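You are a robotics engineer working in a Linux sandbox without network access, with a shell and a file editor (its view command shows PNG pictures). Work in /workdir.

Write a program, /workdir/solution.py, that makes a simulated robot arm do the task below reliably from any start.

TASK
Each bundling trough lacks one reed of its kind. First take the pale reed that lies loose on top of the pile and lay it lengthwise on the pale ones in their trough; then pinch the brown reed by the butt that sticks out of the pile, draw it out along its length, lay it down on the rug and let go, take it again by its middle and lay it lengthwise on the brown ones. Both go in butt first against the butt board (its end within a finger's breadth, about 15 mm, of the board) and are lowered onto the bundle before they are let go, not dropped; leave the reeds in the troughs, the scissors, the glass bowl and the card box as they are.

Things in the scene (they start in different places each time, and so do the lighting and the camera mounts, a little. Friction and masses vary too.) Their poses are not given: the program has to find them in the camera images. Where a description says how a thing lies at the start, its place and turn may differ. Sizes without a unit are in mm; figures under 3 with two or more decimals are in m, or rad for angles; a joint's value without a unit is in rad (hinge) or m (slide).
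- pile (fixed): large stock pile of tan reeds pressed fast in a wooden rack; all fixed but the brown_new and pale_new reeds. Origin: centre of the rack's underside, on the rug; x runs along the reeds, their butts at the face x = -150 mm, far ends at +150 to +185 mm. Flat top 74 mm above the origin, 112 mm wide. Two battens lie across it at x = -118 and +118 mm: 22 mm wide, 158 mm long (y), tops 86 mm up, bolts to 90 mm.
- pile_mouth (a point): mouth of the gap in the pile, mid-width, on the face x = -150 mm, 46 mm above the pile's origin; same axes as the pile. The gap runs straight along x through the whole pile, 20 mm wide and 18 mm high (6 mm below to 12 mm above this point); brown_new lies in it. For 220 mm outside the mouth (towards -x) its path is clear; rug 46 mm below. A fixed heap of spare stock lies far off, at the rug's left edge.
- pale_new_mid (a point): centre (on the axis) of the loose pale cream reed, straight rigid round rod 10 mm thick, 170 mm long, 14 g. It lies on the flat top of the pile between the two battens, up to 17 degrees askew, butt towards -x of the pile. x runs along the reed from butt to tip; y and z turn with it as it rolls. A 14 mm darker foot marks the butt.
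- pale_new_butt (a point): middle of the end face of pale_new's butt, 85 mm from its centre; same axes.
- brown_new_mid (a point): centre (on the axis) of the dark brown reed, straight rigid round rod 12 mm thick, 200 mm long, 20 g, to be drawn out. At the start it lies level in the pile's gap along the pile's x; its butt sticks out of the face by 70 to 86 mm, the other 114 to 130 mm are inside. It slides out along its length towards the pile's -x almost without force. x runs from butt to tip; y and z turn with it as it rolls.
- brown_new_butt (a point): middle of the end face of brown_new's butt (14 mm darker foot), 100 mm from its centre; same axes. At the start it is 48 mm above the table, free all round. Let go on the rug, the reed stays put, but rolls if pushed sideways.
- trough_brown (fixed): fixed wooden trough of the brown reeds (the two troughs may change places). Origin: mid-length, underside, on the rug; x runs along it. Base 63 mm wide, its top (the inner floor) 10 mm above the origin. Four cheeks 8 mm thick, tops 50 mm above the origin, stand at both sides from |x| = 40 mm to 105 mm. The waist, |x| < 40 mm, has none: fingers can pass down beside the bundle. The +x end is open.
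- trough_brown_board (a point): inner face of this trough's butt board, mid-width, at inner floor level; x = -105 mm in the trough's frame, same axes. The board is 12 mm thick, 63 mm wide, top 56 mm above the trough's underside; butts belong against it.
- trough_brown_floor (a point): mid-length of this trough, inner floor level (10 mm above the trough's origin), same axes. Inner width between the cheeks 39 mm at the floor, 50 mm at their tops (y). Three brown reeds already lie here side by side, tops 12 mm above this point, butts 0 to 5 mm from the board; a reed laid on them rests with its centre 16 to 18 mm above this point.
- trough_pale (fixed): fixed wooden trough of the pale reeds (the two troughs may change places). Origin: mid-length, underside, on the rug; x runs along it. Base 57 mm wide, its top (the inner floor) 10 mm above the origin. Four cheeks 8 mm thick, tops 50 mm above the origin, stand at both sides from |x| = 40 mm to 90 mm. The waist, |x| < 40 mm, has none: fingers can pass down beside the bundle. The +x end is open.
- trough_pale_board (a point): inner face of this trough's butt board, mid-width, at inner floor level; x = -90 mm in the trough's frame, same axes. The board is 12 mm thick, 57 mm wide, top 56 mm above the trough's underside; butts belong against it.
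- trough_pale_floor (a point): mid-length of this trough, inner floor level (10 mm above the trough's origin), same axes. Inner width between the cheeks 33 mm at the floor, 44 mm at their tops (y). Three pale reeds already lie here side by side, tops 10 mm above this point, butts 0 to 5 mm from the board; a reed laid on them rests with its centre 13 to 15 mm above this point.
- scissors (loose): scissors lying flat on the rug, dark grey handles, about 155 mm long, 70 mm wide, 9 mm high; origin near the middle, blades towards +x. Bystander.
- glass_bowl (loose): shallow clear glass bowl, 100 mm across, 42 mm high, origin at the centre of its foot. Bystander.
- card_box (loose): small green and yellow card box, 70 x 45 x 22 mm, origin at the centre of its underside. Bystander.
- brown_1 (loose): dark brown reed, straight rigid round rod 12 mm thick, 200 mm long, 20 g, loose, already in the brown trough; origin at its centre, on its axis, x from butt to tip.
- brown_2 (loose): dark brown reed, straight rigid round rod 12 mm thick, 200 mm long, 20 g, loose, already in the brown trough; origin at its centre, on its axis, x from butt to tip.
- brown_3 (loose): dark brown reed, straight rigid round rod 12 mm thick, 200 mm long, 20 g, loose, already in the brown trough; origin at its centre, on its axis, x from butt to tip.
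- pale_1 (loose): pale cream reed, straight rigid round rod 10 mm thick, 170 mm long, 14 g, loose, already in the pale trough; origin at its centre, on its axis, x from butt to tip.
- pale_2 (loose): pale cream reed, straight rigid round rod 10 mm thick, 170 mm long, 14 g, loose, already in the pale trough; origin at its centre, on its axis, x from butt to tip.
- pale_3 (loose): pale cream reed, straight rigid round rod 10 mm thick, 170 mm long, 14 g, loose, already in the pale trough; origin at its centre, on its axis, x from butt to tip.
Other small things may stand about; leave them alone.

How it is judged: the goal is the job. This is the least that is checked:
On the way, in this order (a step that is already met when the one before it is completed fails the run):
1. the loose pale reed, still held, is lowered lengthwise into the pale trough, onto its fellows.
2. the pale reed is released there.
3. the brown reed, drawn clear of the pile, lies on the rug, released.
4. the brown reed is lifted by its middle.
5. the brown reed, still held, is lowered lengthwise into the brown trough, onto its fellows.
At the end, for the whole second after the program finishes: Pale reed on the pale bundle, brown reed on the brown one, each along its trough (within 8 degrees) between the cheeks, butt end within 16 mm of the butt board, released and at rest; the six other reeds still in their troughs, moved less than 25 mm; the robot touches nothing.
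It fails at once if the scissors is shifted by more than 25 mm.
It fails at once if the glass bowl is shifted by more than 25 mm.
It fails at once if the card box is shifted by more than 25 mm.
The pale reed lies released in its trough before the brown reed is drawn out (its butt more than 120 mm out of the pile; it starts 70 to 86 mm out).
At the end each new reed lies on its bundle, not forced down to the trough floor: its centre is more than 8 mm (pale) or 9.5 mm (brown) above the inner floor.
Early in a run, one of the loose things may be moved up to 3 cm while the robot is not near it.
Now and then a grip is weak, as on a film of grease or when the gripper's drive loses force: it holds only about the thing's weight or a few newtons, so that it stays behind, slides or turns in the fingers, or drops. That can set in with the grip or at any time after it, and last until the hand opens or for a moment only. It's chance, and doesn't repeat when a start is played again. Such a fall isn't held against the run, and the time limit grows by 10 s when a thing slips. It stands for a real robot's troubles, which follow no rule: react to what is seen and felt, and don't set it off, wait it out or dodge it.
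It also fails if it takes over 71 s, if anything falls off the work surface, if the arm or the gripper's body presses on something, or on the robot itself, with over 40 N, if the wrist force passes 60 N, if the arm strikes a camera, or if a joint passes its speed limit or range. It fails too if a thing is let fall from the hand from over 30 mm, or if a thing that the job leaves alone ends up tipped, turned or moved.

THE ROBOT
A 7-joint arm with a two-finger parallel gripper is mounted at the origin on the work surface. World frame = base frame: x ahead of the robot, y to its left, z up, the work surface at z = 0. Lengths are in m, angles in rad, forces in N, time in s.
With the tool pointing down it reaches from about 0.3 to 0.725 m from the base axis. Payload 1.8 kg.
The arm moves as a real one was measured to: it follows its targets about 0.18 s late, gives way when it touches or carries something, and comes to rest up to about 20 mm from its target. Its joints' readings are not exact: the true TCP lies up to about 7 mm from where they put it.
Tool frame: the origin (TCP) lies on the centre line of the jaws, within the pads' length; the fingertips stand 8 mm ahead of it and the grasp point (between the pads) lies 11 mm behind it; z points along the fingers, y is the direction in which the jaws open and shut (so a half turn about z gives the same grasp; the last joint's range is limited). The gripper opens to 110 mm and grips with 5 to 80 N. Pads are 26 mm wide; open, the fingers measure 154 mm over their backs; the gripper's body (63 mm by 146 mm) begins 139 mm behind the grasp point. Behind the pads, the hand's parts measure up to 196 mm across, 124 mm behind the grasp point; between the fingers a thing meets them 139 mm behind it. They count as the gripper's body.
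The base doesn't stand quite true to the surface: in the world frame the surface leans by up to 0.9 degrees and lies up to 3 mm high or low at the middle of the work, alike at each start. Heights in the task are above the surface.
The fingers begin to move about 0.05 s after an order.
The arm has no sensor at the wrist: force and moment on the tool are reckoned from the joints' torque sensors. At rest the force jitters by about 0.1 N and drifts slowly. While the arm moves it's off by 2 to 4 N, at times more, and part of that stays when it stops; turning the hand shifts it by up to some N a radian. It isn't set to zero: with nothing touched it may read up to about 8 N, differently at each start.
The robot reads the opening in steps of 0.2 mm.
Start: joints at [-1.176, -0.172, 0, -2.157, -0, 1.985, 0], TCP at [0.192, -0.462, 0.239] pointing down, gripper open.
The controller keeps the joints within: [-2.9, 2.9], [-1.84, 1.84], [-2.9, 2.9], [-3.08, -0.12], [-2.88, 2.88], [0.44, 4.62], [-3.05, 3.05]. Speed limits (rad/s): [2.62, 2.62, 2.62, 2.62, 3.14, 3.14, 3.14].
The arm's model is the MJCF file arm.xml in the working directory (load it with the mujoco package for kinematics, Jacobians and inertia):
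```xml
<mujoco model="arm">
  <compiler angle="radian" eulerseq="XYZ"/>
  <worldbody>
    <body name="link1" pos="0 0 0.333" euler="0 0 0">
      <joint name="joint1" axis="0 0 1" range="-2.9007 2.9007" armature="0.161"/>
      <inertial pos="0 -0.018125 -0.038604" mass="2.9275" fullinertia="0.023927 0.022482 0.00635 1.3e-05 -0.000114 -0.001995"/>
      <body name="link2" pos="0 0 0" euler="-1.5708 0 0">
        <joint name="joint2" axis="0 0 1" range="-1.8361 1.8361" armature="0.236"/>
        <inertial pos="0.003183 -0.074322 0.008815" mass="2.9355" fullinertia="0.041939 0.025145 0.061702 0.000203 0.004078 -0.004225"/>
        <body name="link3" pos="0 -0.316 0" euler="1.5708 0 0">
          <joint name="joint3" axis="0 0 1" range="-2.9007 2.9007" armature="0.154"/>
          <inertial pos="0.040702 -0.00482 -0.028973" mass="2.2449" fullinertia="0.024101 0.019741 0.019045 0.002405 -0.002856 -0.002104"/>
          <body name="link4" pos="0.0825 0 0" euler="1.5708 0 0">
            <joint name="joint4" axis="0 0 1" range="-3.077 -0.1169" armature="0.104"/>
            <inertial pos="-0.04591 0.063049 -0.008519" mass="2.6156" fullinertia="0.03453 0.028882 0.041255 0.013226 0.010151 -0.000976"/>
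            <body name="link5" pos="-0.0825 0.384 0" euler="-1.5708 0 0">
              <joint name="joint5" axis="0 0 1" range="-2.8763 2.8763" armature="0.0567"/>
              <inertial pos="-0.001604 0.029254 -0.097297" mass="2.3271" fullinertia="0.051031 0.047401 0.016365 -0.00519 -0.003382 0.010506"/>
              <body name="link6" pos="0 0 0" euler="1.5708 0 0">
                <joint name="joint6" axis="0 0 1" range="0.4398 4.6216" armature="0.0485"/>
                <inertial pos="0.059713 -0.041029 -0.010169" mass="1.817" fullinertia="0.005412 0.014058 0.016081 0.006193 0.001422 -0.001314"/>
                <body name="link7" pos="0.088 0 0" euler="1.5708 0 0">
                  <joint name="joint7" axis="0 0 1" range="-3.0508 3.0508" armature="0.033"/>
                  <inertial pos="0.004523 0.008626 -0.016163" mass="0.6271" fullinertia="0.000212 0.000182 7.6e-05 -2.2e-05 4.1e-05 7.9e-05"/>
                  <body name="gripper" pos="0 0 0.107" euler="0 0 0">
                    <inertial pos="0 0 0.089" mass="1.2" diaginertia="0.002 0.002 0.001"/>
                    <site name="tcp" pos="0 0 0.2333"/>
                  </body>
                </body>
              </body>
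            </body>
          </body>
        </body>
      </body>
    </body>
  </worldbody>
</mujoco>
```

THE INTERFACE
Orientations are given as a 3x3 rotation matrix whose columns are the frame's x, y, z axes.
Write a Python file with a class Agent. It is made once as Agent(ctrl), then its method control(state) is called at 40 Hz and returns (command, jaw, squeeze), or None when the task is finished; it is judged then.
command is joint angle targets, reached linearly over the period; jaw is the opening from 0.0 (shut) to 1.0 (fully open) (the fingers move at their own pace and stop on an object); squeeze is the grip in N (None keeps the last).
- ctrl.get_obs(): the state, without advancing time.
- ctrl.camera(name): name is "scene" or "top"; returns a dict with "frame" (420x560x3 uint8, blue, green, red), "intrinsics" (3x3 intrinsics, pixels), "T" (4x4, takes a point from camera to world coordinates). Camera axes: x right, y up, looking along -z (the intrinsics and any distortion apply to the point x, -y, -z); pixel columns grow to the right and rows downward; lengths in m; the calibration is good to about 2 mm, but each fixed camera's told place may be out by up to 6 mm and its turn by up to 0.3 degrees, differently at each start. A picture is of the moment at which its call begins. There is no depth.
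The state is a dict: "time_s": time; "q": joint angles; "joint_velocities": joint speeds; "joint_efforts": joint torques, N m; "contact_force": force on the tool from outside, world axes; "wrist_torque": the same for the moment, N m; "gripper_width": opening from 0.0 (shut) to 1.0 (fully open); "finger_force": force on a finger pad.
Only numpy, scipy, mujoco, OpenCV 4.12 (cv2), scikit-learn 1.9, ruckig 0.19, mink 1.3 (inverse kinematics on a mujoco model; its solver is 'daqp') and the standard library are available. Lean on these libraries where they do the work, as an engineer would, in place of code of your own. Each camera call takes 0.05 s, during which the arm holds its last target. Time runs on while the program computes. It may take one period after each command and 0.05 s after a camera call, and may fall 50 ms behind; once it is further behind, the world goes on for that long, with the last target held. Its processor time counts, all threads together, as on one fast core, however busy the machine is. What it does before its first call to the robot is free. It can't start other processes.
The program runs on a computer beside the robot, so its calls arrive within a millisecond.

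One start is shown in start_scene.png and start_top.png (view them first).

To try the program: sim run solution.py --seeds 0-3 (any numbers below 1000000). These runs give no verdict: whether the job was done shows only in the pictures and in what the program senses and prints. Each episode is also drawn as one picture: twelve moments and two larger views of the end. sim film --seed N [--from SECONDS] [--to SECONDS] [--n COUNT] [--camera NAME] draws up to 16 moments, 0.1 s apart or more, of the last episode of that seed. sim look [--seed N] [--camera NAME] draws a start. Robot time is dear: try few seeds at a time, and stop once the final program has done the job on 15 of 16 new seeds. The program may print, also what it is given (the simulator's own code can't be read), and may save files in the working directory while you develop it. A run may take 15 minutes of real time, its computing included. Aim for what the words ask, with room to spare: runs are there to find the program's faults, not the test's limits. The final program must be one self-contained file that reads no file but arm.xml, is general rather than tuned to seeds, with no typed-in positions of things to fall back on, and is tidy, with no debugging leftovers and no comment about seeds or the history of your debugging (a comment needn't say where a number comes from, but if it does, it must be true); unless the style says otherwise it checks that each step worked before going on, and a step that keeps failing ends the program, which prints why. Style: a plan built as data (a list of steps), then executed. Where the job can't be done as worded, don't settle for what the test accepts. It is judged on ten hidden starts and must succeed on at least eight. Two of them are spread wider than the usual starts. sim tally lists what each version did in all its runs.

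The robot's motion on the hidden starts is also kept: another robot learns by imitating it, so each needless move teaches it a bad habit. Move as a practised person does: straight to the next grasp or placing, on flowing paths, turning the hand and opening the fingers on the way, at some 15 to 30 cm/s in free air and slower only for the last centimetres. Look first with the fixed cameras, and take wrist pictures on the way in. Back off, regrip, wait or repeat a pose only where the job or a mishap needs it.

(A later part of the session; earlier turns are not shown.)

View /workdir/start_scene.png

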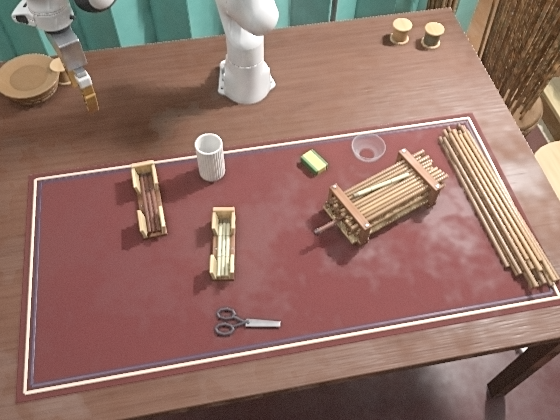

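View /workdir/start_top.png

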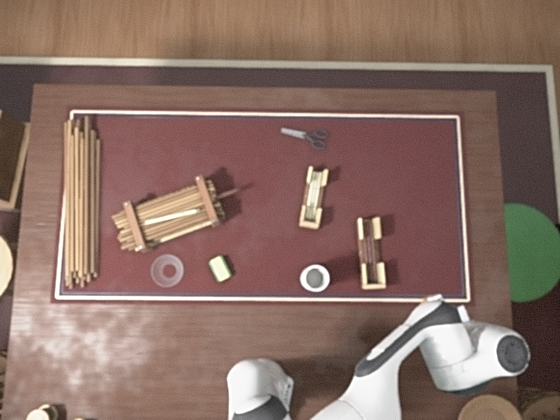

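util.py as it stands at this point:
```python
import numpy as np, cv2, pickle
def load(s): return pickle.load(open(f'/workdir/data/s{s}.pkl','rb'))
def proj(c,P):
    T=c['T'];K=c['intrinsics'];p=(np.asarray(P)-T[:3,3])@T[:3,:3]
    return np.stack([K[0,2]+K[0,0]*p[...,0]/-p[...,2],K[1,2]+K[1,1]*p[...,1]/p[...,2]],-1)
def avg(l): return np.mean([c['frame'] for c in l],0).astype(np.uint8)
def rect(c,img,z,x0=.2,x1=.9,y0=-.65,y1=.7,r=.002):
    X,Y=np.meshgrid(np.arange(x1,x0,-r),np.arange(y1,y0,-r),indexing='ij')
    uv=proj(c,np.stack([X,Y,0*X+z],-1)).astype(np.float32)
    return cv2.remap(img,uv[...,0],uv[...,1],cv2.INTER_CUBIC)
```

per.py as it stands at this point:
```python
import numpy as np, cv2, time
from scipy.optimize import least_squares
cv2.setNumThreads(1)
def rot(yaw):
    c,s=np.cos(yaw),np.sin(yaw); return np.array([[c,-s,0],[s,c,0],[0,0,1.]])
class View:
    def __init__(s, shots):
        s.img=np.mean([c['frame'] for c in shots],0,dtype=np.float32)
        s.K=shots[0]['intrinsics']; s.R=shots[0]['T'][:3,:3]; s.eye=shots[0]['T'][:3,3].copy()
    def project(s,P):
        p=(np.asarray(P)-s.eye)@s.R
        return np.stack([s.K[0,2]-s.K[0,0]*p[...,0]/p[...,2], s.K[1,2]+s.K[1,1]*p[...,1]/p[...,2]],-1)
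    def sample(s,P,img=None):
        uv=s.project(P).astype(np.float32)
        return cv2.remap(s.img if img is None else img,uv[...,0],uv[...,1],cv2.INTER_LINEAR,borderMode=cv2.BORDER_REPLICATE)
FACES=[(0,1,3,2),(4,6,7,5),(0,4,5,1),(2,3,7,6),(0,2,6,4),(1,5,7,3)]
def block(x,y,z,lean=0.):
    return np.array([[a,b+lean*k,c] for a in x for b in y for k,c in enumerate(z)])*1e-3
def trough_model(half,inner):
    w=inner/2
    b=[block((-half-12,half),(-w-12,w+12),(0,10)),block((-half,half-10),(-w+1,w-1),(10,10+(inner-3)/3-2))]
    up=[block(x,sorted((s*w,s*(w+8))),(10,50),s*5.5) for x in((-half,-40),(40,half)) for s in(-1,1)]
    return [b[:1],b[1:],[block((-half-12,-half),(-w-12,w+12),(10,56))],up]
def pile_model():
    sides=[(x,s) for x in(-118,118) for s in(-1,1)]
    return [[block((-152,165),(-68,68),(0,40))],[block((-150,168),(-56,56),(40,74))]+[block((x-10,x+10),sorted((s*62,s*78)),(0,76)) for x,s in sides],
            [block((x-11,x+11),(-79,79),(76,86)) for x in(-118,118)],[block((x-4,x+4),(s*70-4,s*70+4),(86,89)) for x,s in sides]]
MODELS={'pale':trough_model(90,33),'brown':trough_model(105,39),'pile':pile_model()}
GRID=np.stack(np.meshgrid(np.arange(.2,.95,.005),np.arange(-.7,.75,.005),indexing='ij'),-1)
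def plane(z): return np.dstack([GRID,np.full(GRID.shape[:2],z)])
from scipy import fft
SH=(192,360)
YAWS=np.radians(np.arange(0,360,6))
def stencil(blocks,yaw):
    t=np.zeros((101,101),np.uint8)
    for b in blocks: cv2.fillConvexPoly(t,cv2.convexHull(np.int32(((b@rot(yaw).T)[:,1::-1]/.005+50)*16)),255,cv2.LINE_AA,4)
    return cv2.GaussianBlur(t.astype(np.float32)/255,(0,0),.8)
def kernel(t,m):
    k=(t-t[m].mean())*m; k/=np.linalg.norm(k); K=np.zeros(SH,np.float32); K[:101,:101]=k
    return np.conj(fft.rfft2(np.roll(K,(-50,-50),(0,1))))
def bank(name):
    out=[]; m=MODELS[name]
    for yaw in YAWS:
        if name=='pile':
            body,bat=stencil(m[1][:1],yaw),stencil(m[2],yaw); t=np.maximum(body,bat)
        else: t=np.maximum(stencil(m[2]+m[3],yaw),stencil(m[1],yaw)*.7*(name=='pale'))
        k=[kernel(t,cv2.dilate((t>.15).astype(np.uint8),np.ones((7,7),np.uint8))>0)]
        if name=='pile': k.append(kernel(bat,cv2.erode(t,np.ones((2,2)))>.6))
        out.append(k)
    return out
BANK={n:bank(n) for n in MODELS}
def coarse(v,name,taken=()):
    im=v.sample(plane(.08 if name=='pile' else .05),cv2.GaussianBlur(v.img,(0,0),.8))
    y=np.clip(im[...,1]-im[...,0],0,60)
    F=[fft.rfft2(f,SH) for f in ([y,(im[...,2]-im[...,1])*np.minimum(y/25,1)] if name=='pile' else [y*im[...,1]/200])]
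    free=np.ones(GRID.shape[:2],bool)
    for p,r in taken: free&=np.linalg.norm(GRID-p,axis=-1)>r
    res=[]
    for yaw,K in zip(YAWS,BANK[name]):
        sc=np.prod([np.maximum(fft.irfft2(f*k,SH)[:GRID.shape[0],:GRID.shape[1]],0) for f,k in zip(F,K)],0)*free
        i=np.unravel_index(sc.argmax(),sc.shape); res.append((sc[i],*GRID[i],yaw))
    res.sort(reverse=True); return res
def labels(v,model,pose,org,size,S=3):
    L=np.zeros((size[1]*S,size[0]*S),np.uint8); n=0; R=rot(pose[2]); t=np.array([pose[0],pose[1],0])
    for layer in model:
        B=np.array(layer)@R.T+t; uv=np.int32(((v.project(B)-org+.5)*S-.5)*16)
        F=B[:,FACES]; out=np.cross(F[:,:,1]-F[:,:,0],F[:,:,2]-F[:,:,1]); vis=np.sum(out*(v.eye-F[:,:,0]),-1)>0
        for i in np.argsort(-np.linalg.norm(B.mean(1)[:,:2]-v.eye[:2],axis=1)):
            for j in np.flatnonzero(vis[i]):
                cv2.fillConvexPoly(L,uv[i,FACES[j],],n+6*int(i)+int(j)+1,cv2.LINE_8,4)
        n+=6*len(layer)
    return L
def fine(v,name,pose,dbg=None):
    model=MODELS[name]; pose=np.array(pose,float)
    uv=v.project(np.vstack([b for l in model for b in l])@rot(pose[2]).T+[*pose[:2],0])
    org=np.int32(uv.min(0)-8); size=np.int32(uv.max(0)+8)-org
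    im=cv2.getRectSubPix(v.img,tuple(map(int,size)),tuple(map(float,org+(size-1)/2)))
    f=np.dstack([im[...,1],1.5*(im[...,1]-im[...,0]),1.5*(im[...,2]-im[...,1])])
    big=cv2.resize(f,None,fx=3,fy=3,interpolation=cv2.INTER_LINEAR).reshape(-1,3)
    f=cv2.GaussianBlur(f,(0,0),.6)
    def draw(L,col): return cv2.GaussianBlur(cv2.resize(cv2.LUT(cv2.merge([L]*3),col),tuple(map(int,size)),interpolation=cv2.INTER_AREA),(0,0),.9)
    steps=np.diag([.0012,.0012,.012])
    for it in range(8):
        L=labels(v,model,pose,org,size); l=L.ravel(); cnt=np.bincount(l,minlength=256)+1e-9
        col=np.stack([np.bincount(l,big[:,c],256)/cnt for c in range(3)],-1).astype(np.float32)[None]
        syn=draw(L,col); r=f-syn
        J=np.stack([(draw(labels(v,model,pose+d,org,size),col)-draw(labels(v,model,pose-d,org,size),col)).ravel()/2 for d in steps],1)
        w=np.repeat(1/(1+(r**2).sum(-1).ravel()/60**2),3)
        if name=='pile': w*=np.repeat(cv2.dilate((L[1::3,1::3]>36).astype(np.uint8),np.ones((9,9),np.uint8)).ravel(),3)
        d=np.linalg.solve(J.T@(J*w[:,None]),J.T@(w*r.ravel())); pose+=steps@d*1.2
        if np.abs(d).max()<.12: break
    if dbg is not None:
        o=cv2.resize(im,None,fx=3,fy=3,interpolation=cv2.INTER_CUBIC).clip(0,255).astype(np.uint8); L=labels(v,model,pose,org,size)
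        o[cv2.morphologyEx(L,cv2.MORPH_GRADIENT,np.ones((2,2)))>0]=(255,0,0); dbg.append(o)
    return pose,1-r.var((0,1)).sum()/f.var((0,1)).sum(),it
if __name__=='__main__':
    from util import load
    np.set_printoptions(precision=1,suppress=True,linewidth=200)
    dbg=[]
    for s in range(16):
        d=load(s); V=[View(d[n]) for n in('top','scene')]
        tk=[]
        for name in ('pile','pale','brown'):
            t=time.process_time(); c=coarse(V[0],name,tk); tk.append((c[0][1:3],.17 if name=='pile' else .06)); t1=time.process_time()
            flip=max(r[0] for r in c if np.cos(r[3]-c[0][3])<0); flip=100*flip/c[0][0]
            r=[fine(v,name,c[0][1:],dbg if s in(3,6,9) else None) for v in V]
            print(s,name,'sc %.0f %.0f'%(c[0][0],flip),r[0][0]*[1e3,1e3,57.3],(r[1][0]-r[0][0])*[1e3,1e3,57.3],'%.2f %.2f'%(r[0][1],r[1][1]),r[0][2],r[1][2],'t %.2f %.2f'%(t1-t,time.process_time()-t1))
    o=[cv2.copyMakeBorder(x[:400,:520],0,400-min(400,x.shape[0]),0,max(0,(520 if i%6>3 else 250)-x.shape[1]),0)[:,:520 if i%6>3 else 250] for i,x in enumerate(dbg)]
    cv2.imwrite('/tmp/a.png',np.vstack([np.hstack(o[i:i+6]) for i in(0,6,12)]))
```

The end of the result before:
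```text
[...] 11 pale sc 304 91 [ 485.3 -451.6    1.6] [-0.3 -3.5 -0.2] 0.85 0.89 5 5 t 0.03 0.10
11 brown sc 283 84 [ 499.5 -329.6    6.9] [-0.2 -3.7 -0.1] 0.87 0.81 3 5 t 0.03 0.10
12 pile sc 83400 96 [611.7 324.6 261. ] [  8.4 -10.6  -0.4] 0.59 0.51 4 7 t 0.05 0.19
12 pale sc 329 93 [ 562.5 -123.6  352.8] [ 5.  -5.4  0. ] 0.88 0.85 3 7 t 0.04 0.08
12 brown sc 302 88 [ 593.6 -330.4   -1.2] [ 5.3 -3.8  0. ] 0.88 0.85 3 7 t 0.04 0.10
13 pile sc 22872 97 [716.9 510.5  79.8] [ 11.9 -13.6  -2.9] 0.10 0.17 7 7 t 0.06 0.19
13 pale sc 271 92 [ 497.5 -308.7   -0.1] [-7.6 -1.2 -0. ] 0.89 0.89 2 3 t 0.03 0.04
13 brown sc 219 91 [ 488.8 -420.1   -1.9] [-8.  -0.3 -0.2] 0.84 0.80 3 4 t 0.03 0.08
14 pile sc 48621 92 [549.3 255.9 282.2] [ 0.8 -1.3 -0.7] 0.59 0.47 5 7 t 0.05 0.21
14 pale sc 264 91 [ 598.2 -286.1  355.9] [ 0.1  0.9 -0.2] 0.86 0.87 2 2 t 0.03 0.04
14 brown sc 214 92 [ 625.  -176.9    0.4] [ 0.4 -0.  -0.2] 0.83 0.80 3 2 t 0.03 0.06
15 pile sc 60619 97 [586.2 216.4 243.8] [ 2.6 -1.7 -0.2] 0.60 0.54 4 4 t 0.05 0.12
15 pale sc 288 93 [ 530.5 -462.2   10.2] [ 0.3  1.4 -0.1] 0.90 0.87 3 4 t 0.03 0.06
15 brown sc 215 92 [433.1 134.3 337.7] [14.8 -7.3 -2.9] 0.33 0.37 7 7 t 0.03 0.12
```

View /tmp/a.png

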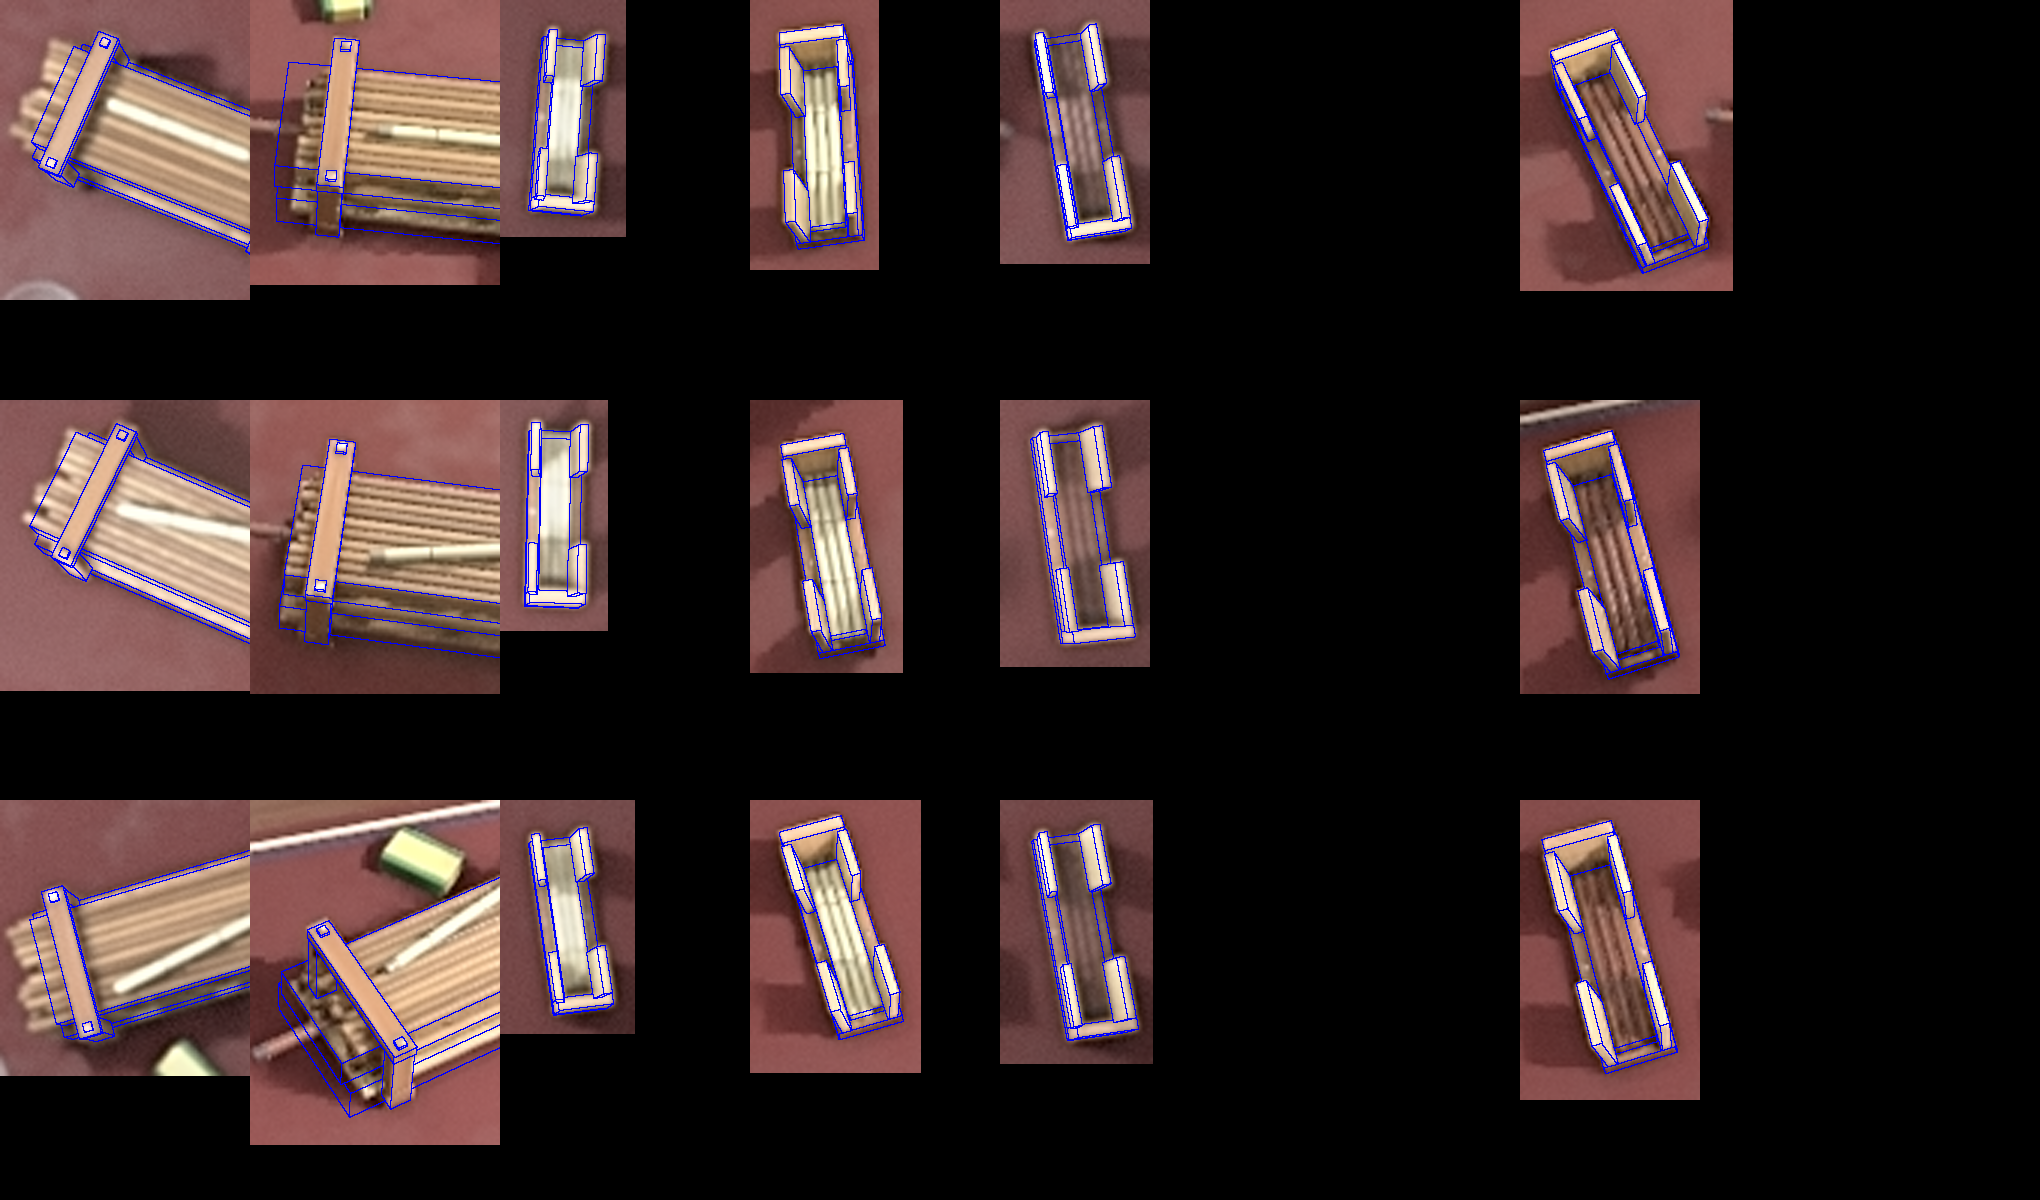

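```bash
cd /workdir; python -c "
from util import *
o=[]
for s in (1,5,6,8,13,15):
  d=load(s);r=[]
  for n in ('top','scene'):
    im=rect(d[n][0],cv2.GaussianBlur(avg(d[n]),(0,0),.6),0.06,r=.0027).astype(np.float32);B,G,R=im.transpose(2,0,1)
    r+=[np.clip((G-B)/(G+20)/.3,0,1)*255, np.clip(cv2.morphologyEx(B,cv2.MORPH_TOPHAT,np.ones((7,7)))*3,0,255)]
  o.append(np.hstack(r))
cv2.imwrite('/tmp/a.png',np.vstack(o))
"
```

View /tmp/a.png

```text
[ WARN:0@0.319] global loadsave.cpp:1063 imwrite_ Unsupported depth image for selected encoder is fallbacked to CV_8U.
```

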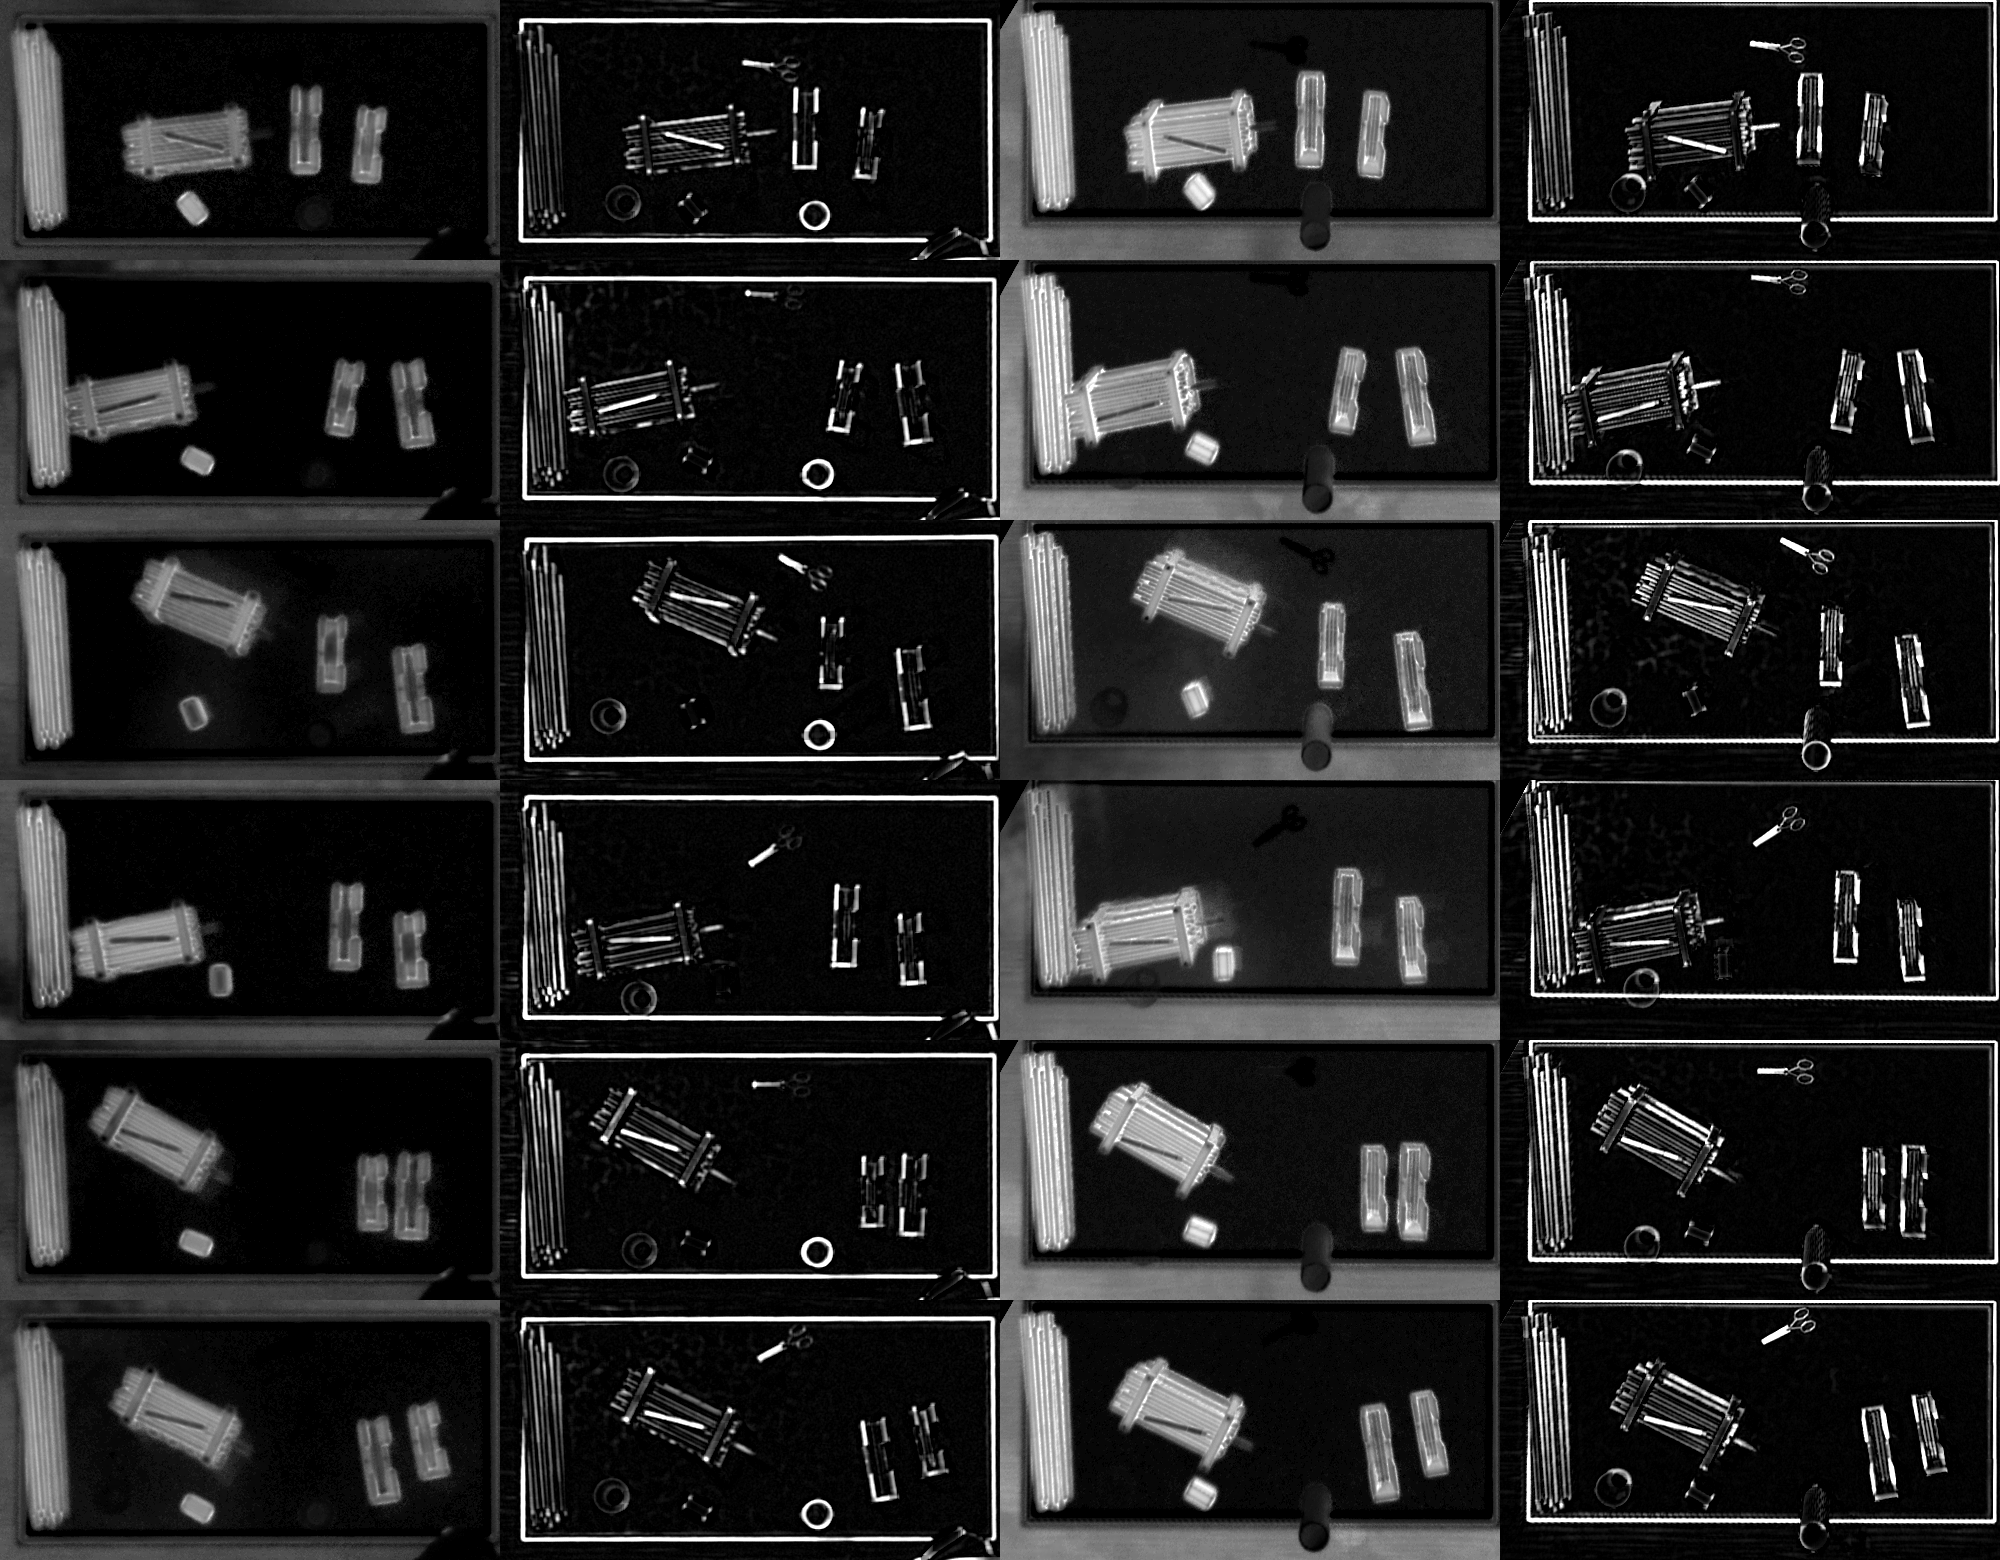

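```bash
cd /workdir; python - <<'E'
s=open('per.py').read()
a=s.index('def pile_model'); b=s.index('MODELS=')
s=s[:a]+'''def pile_model():
    sides=[(x,s) for x in(-118,118) for s in(-1,1)]
    return [[block((-158,158),(-66,66),(0,40))],[block((-158,158),(-56,56),(40,74))]+[block((x-10,x+10),sorted((s*62,s*78)),(0,76)) for x,s in sides],
            [block((x-11,x+11),(-79,79),(76,86)) for x in(-118,118)],[block((x-4,x+4),(s*70-4,s*70+4),(86,89)) for x,s in sides]]
'''+s[b:]
a=s.index('def bank'); b=s.index('    free=np.ones')
s=s[:a]+'''def bank(name):
    out=[]; m=MODELS[name]
    for yaw in YAWS:
        whole=stencil([b for l in m for b in l],yaw); mark=stencil(m[2] if name=='pile' else m[2]+m[3]+m[1]*(name=='pale'),yaw)
        out.append([kernel(whole,cv2.dilate(whole,np.ones((13,13) if name=='pile' else (7,7)))>.15),kernel(mark,cv2.dilate(whole,np.ones((1,1) if name=='pile' else (3,3)))>.5)])
    return out
BANK={n:bank(n) for n in MODELS}
def coarse(v,name,taken=()):
    B,G,R=cv2.split(v.sample(plane(.08 if name=='pile' else .05),cv2.GaussianBlur(v.img,(0,0),.7)))
    y=(G-B)/(G+20); y=np.clip((y-np.percentile(y,25)-.02)/.06,0,1)
    red=(R-G)/(G+20)
    F=[fft.rfft2(f,SH) for f in (y,(red-np.median(red[(y>.99)&(G>np.percentile(G,85))]))*y**2*np.minimum(G/150,1)**2 if name=='pile' else np.minimum(G,190)/190)]
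'''+s[b:]
s=s.replace("np.prod([np.maximum(fft.irfft2(f*k,SH)[:GRID.shape[0],:GRID.shape[1]],0) for f,k in zip(F,K)],0)*free","np.prod([np.maximum(fft.irfft2(f*k,SH)[:GRID.shape[0],:GRID.shape[1]],0)**e for f,k,e in zip(F,K,(1,.3) if name=='pile' else (1,1))],0)*free")
s=s.replace("flip=max(r[0] for r in c if np.cos(r[3]-c[0][3])<0)","flip=max([0]+[r[0] for r in c if np.hypot(r[1]-c[0][1],r[2]-c[0][2])>.05 or (name!='pile' and np.cos(r[3]-c[0][3])<0)])")
s=s.replace("r=[fine(v,name,c[0][1:],dbg if s in(3,6,9) else None) for v in V]","r=[fine(V[0],name,c[0][1:],dbg if s in(3,5,9) else None)]; r.append(fine(V[1],name,r[0][0]+off,dbg if s in(3,5,9) else None))")
s=s.replace("tk=[]","tk=[]; off=0").replace("i%6>3","i%6<2")
open('per.py','w').write(s)
E
OMP_NUM_THREADS=1 python per.py
cat > exp.py <<'E'
import numpy as np, mujoco, mink, pickle
def Rt(y): c,s=np.cos(y),np.sin(y); return np.array([[c,s,0],[s,-c,0],[0,0,-1.]])
class Agent:
    def __init__(s,c):
        s.c=c; s.m=mujoco.MjModel.from_xml_path('arm.xml'); s.cf=mink.Configuration(s.m); s.t=mink.FrameTask('tcp','site',1,.5); s.p=mink.PostureTask(s.m,[0,0,.02,0,0,0,0]); s.g=s.run(); s.log=[]; s.pics=[]; s.jaw=1.
    def control(s,st):
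        s.st=st; r=next(s.g,None)
        if r is None: pickle.dump((s.log,s.pics),open('exp.pkl','wb')); return None
        s.log.append((st,r,s.x.copy())); return r,s.jaw,20
    def go(s,x,T,lin=False,stop=None):
        x0=s.x.copy(); n=int(T*40); f0=s.st['contact_force'][2]
        for i in range(1,n+1):
            u=i/n; u=u if lin else u**3*(10-15*u+6*u*u); s.x=x0+(np.array(x)-x0)*u
            s.t.set_target(mink.SE3.from_rotation_and_translation(mink.SO3.from_matrix(Rt(s.x[3])),s.x[:3]))
            for k in range(2): s.cf.integrate_inplace(mink.solve_ik(s.cf,[s.t,s.p],1.,'daqp',1e-6),1.)
            yield s.cf.q.copy()
            if stop and s.st['contact_force'][2]-f0>stop: return
    def pic(s): s.pics.append((s.st,s.c.camera('scene'),s.c.camera('top')))
    def run(s):
        s.cf.update(s.st['q']); s.p.set_target(s.st['q']); s.x=np.array([*s.cf.get_transform_frame_to_world('tcp','site').translation(),-1.176]); s.pic()
        s.jaw=.4
        yield from s.go([.5,.05,.2,1.57],3); yield from s.go(s.x,1); s.pic()
        yield from s.go([.5,.0,.04,1.57],1.2); yield from s.go(s.x,1); s.pic()
        yield from s.go([.5,.0,-.02,1.57],2.4,True,10); yield from s.go(s.x,.6); s.pic()
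        s.jaw=.1
        yield from s.go([.5,.0,.1,1.57],1); yield from s.go([.53,-.23,.1,0],1.8); yield from s.go(s.x,.8); s.pic()
        yield from s.go([.50,-.23,.1,0],1.5,True); yield from s.go(s.x,.6)
        yield from s.go([.50,-.227,.1,0],.3); yield from s.go(s.x,.6); yield from s.go([.50,-.227,.103,0],.3); yield from s.go(s.x,.6)
E
sim run exp.py --seeds 5
```

View /tmp/a.png

```text
0 pile sc 25 31 [498.1 242.7 275.4] [-16.2   2.2  -0.1] 0.61 0.41 4 7 t 0.11 0.25
0 pale sc 57 89 [ 564.3 -139.1  358.1] [-15.5   1.1  -0.1] 0.88 0.87 5 4 t 0.10 0.11
0 brown sc 72 79 [ 485.4 -346.8  352.4] [-17.2   1.4   0. ] 0.87 0.86 4 5 t 0.09 0.10
1 pile sc 29 27 [522.8 184.9 276.9] [  7.9 -10.5   0.1] 0.69 0.51 4 6 t 0.11 0.22
1 pale sc 72 89 [ 521.1 -299.8  354.7] [ 7.6 -8.7  0. ] 0.92 0.91 2 5 t 0.08 0.09
1 brown sc 70 72 [ 561.9 -125.1   -0.9] [ 7.4 -9.5 -0.2] 0.87 0.84 3 7 t 0.09 0.13
2 pile sc 19 42 [591.9 321.  261.7] [-8.5  2.8  0.1] 0.64 0.57 5 5 t 0.11 0.20
2 pale sc 59 90 [ 608.2 -169.3  352.7] [-7.9  6.   0. ] 0.87 0.87 3 3 t 0.06 0.07
2 brown sc 54 77 [ 544.1 -357.4    3.2] [-9.   8.4 -0.1] 0.88 0.84 5 6 t 0.09 0.14
3 pile sc 23 40 [591.1 171.9 249.4] [2.4 1.8 0.3] 0.63 0.61 6 2 t 0.11 0.18
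3 pale sc 60 87 [ 544.1 -330.7  355.4] [0.1 4.5 0.2] 0.88 0.87 3 2 t 0.09 0.07
3 brown sc 62 78 [ 522.2 -123.9   10.3] [0.2 3.  0.1] 0.85 0.77 3 2 t 0.09 0.08
4 pile sc 20 56 [567.8 219.3 271.7] [-3.8  2.3  0.6] 0.66 0.51 6 7 t 0.10 0.24
4 pale sc 53 88 [ 437.9 -406.     1.8] [-3.5 -1.3  0.8] 0.89 0.85 4 4 t 0.08 0.10
4 brown sc 63 73 [ 589.5 -293.3  356.9] [-2.1  1.   0.4] 0.88 0.85 3 2 t 0.08 0.07
5 pile sc 21 38 [525.3 341.  280.8] [-3.3 -4.7 -0.2] 0.64 0.57 5 7 t 0.11 0.26
5 pale sc 71 85 [ 538.9 -232.9  349.6] [-1.7 -4.1  0.5] 0.85 0.87 3 2 t 0.09 0.08
5 brown sc 66 81 [ 522.7 -419.3    7.9] [-1.5 -4.3  0.2] 0.88 0.81 3 3 t 0.07 0.09
6 pile sc 24 31 [664. 155. 247.] [6.5 2.8 0.1] 0.75 0.56 7 5 t 0.11 0.25
6 pale sc 45 87 [ 547.8 -195.8   -1.4] [4.6 2.3 0.2] 0.87 0.84 3 2 t 0.08 0.07
6 brown sc 61 80 [ 452.4 -419.8    6.9] [ 3.3  3.9 -0.2] 0.88 0.72 3 2 t 0.08 0.07
7 pile sc 15 54 [495.  363.8 268.8] [-3.5  5.9 -0.4] 0.57 0.46 4 4 t 0.11 0.17
7 pale sc 62 88 [ 574.6 -342.5   11.3] [-8.3  4.6 -0.3] 0.90 0.88 3 4 t 0.08 0.10
7 brown sc 72 73 [ 588.6 -139.7    1.4] [-7.1  4.8 -0.4] 0.87 0.78 3 3 t 0.08 0.07
8 pile sc 16 56 [467.2 294.5 280.5] [-1.3 -3.  -1. ] 0.38 0.30 5 7 t 0.11 0.21
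8 pale sc 47 89 [ 449.5 -413.7    3.2] [7.4 1.2 0.1] 0.90 0.82 4 3 t 0.06 0.08
8 brown sc 60 74 [ 513.8 -236.1   -1.9] [8.  0.5 0. ] 0.87 0.80 2 4 t 0.08 0.06
9 pile sc 23 38 [485.1 179.3 285.2] [-12.4   0.8  -0.3] 0.57 0.46 5 7 t 0.08 0.23
9 pale sc 64 89 [ 538.9 -199.9    5.6] [-10.2   3.2  -0. ] 0.88 0.87 2 6 t 0.08 0.10
9 brown sc 71 80 [ 503.1 -356.1    6.5] [-10.4   4.3   0. ] 0.90 0.84 3 5 t 0.06 0.08
10 pile sc 22 43 [587.9 305.8 270.9] [5.3 4.5 1. ] 0.64 0.47 4 7 t 0.08 0.22
10 pale sc 54 88 [ 458.4 -438.     9.2] [4.4 4.8 0. ] 0.90 0.88 4 3 t 0.08 0.07
10 brown sc 60 76 [ 510.7 -216.7    9.8] [ 4.   5.1 -0.1] 0.86 0.81 2 4 t 0.06 0.09
11 pile sc 26 35 [464.5 152.5 267.2] [ 2.  -5.3  0.2] 0.56 0.37 3 4 t 0.10 0.15
11 pale sc 52 89 [ 485.3 -451.5    1.6] [-0.3 -3.6 -0.1] 0.75 0.89 5 2 t 0.08 0.08
11 brown sc 70 79 [ 499.5 -329.6    6.9] [-0.3 -3.6 -0.1] 0.87 0.81 3 3 t 0.08 0.09
12 pile sc 24 34 [611.7 324.1 261. ] [  7.1 -10.7  -0.3] 0.65 0.59 4 6 t 0.10 0.18
12 pale sc 71 92 [ 562.5 -123.7  352.8] [ 4.9 -5.4  0. ] 0.88 0.85 3 5 t 0.05 0.06
12 brown sc 70 79 [ 593.6 -330.4   -1.2] [ 5.3 -3.8  0. ] 0.88 0.85 3 4 t 0.05 0.07
13 pile sc 17 47 [635.9 277.5 240.8] [-8.  -8.3 -0.3] 0.70 0.62 7 4 t 0.12 0.26
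13 pale sc 52 89 [ 497.5 -308.7   -0.1] [-7.7 -1.2 -0. ] 0.89 0.89 2 4 t 0.09 0.09
13 brown sc 48 77 [ 488.8 -420.1   -1.9] [-7.9 -0.4 -0.2] 0.84 0.85 3 3 t 0.09 0.09
14 pile sc 23 35 [549.4 255.7 282.2] [ 0.5 -2.5 -0.6] 0.65 0.52 5 7 t 0.10 0.25
14 pale sc 60 92 [ 598.2 -286.1  355.9] [ 0.1  0.9 -0.2] 0.86 0.87 2 1 t 0.08 0.05
14 brown sc 53 72 [ 625.  -176.9    0.4] [ 0.4 -0.  -0.2] 0.83 0.80 3 1 t 0.09 0.06
15 pile sc 21 42 [585.8 215.8 243.8] [ 2.8 -1.1 -0.1] 0.66 0.62 3 2 t 0.11 0.12
15 pale sc 54 91 [ 530.5 -462.2   10.2] [ 0.2  1.3 -0.2] 0.89 0.89 3 1 t 0.08 0.07
15 brown sc 55 75 [ 476.2 -325.3    9.2] [ 0.5  1.  -0.4] 0.88 0.78 3 2 t 0.08 0.08
seed 5: ran (17.9 s)
  peaks (forces smoothed over 0.04 s; joint_speed as a share of its limit): {'wrist_N': 11.92, 'joint_speed': 0.37}
seed 5 drawn, picture: /workdir/pics/film_19_5.png
1 run
```

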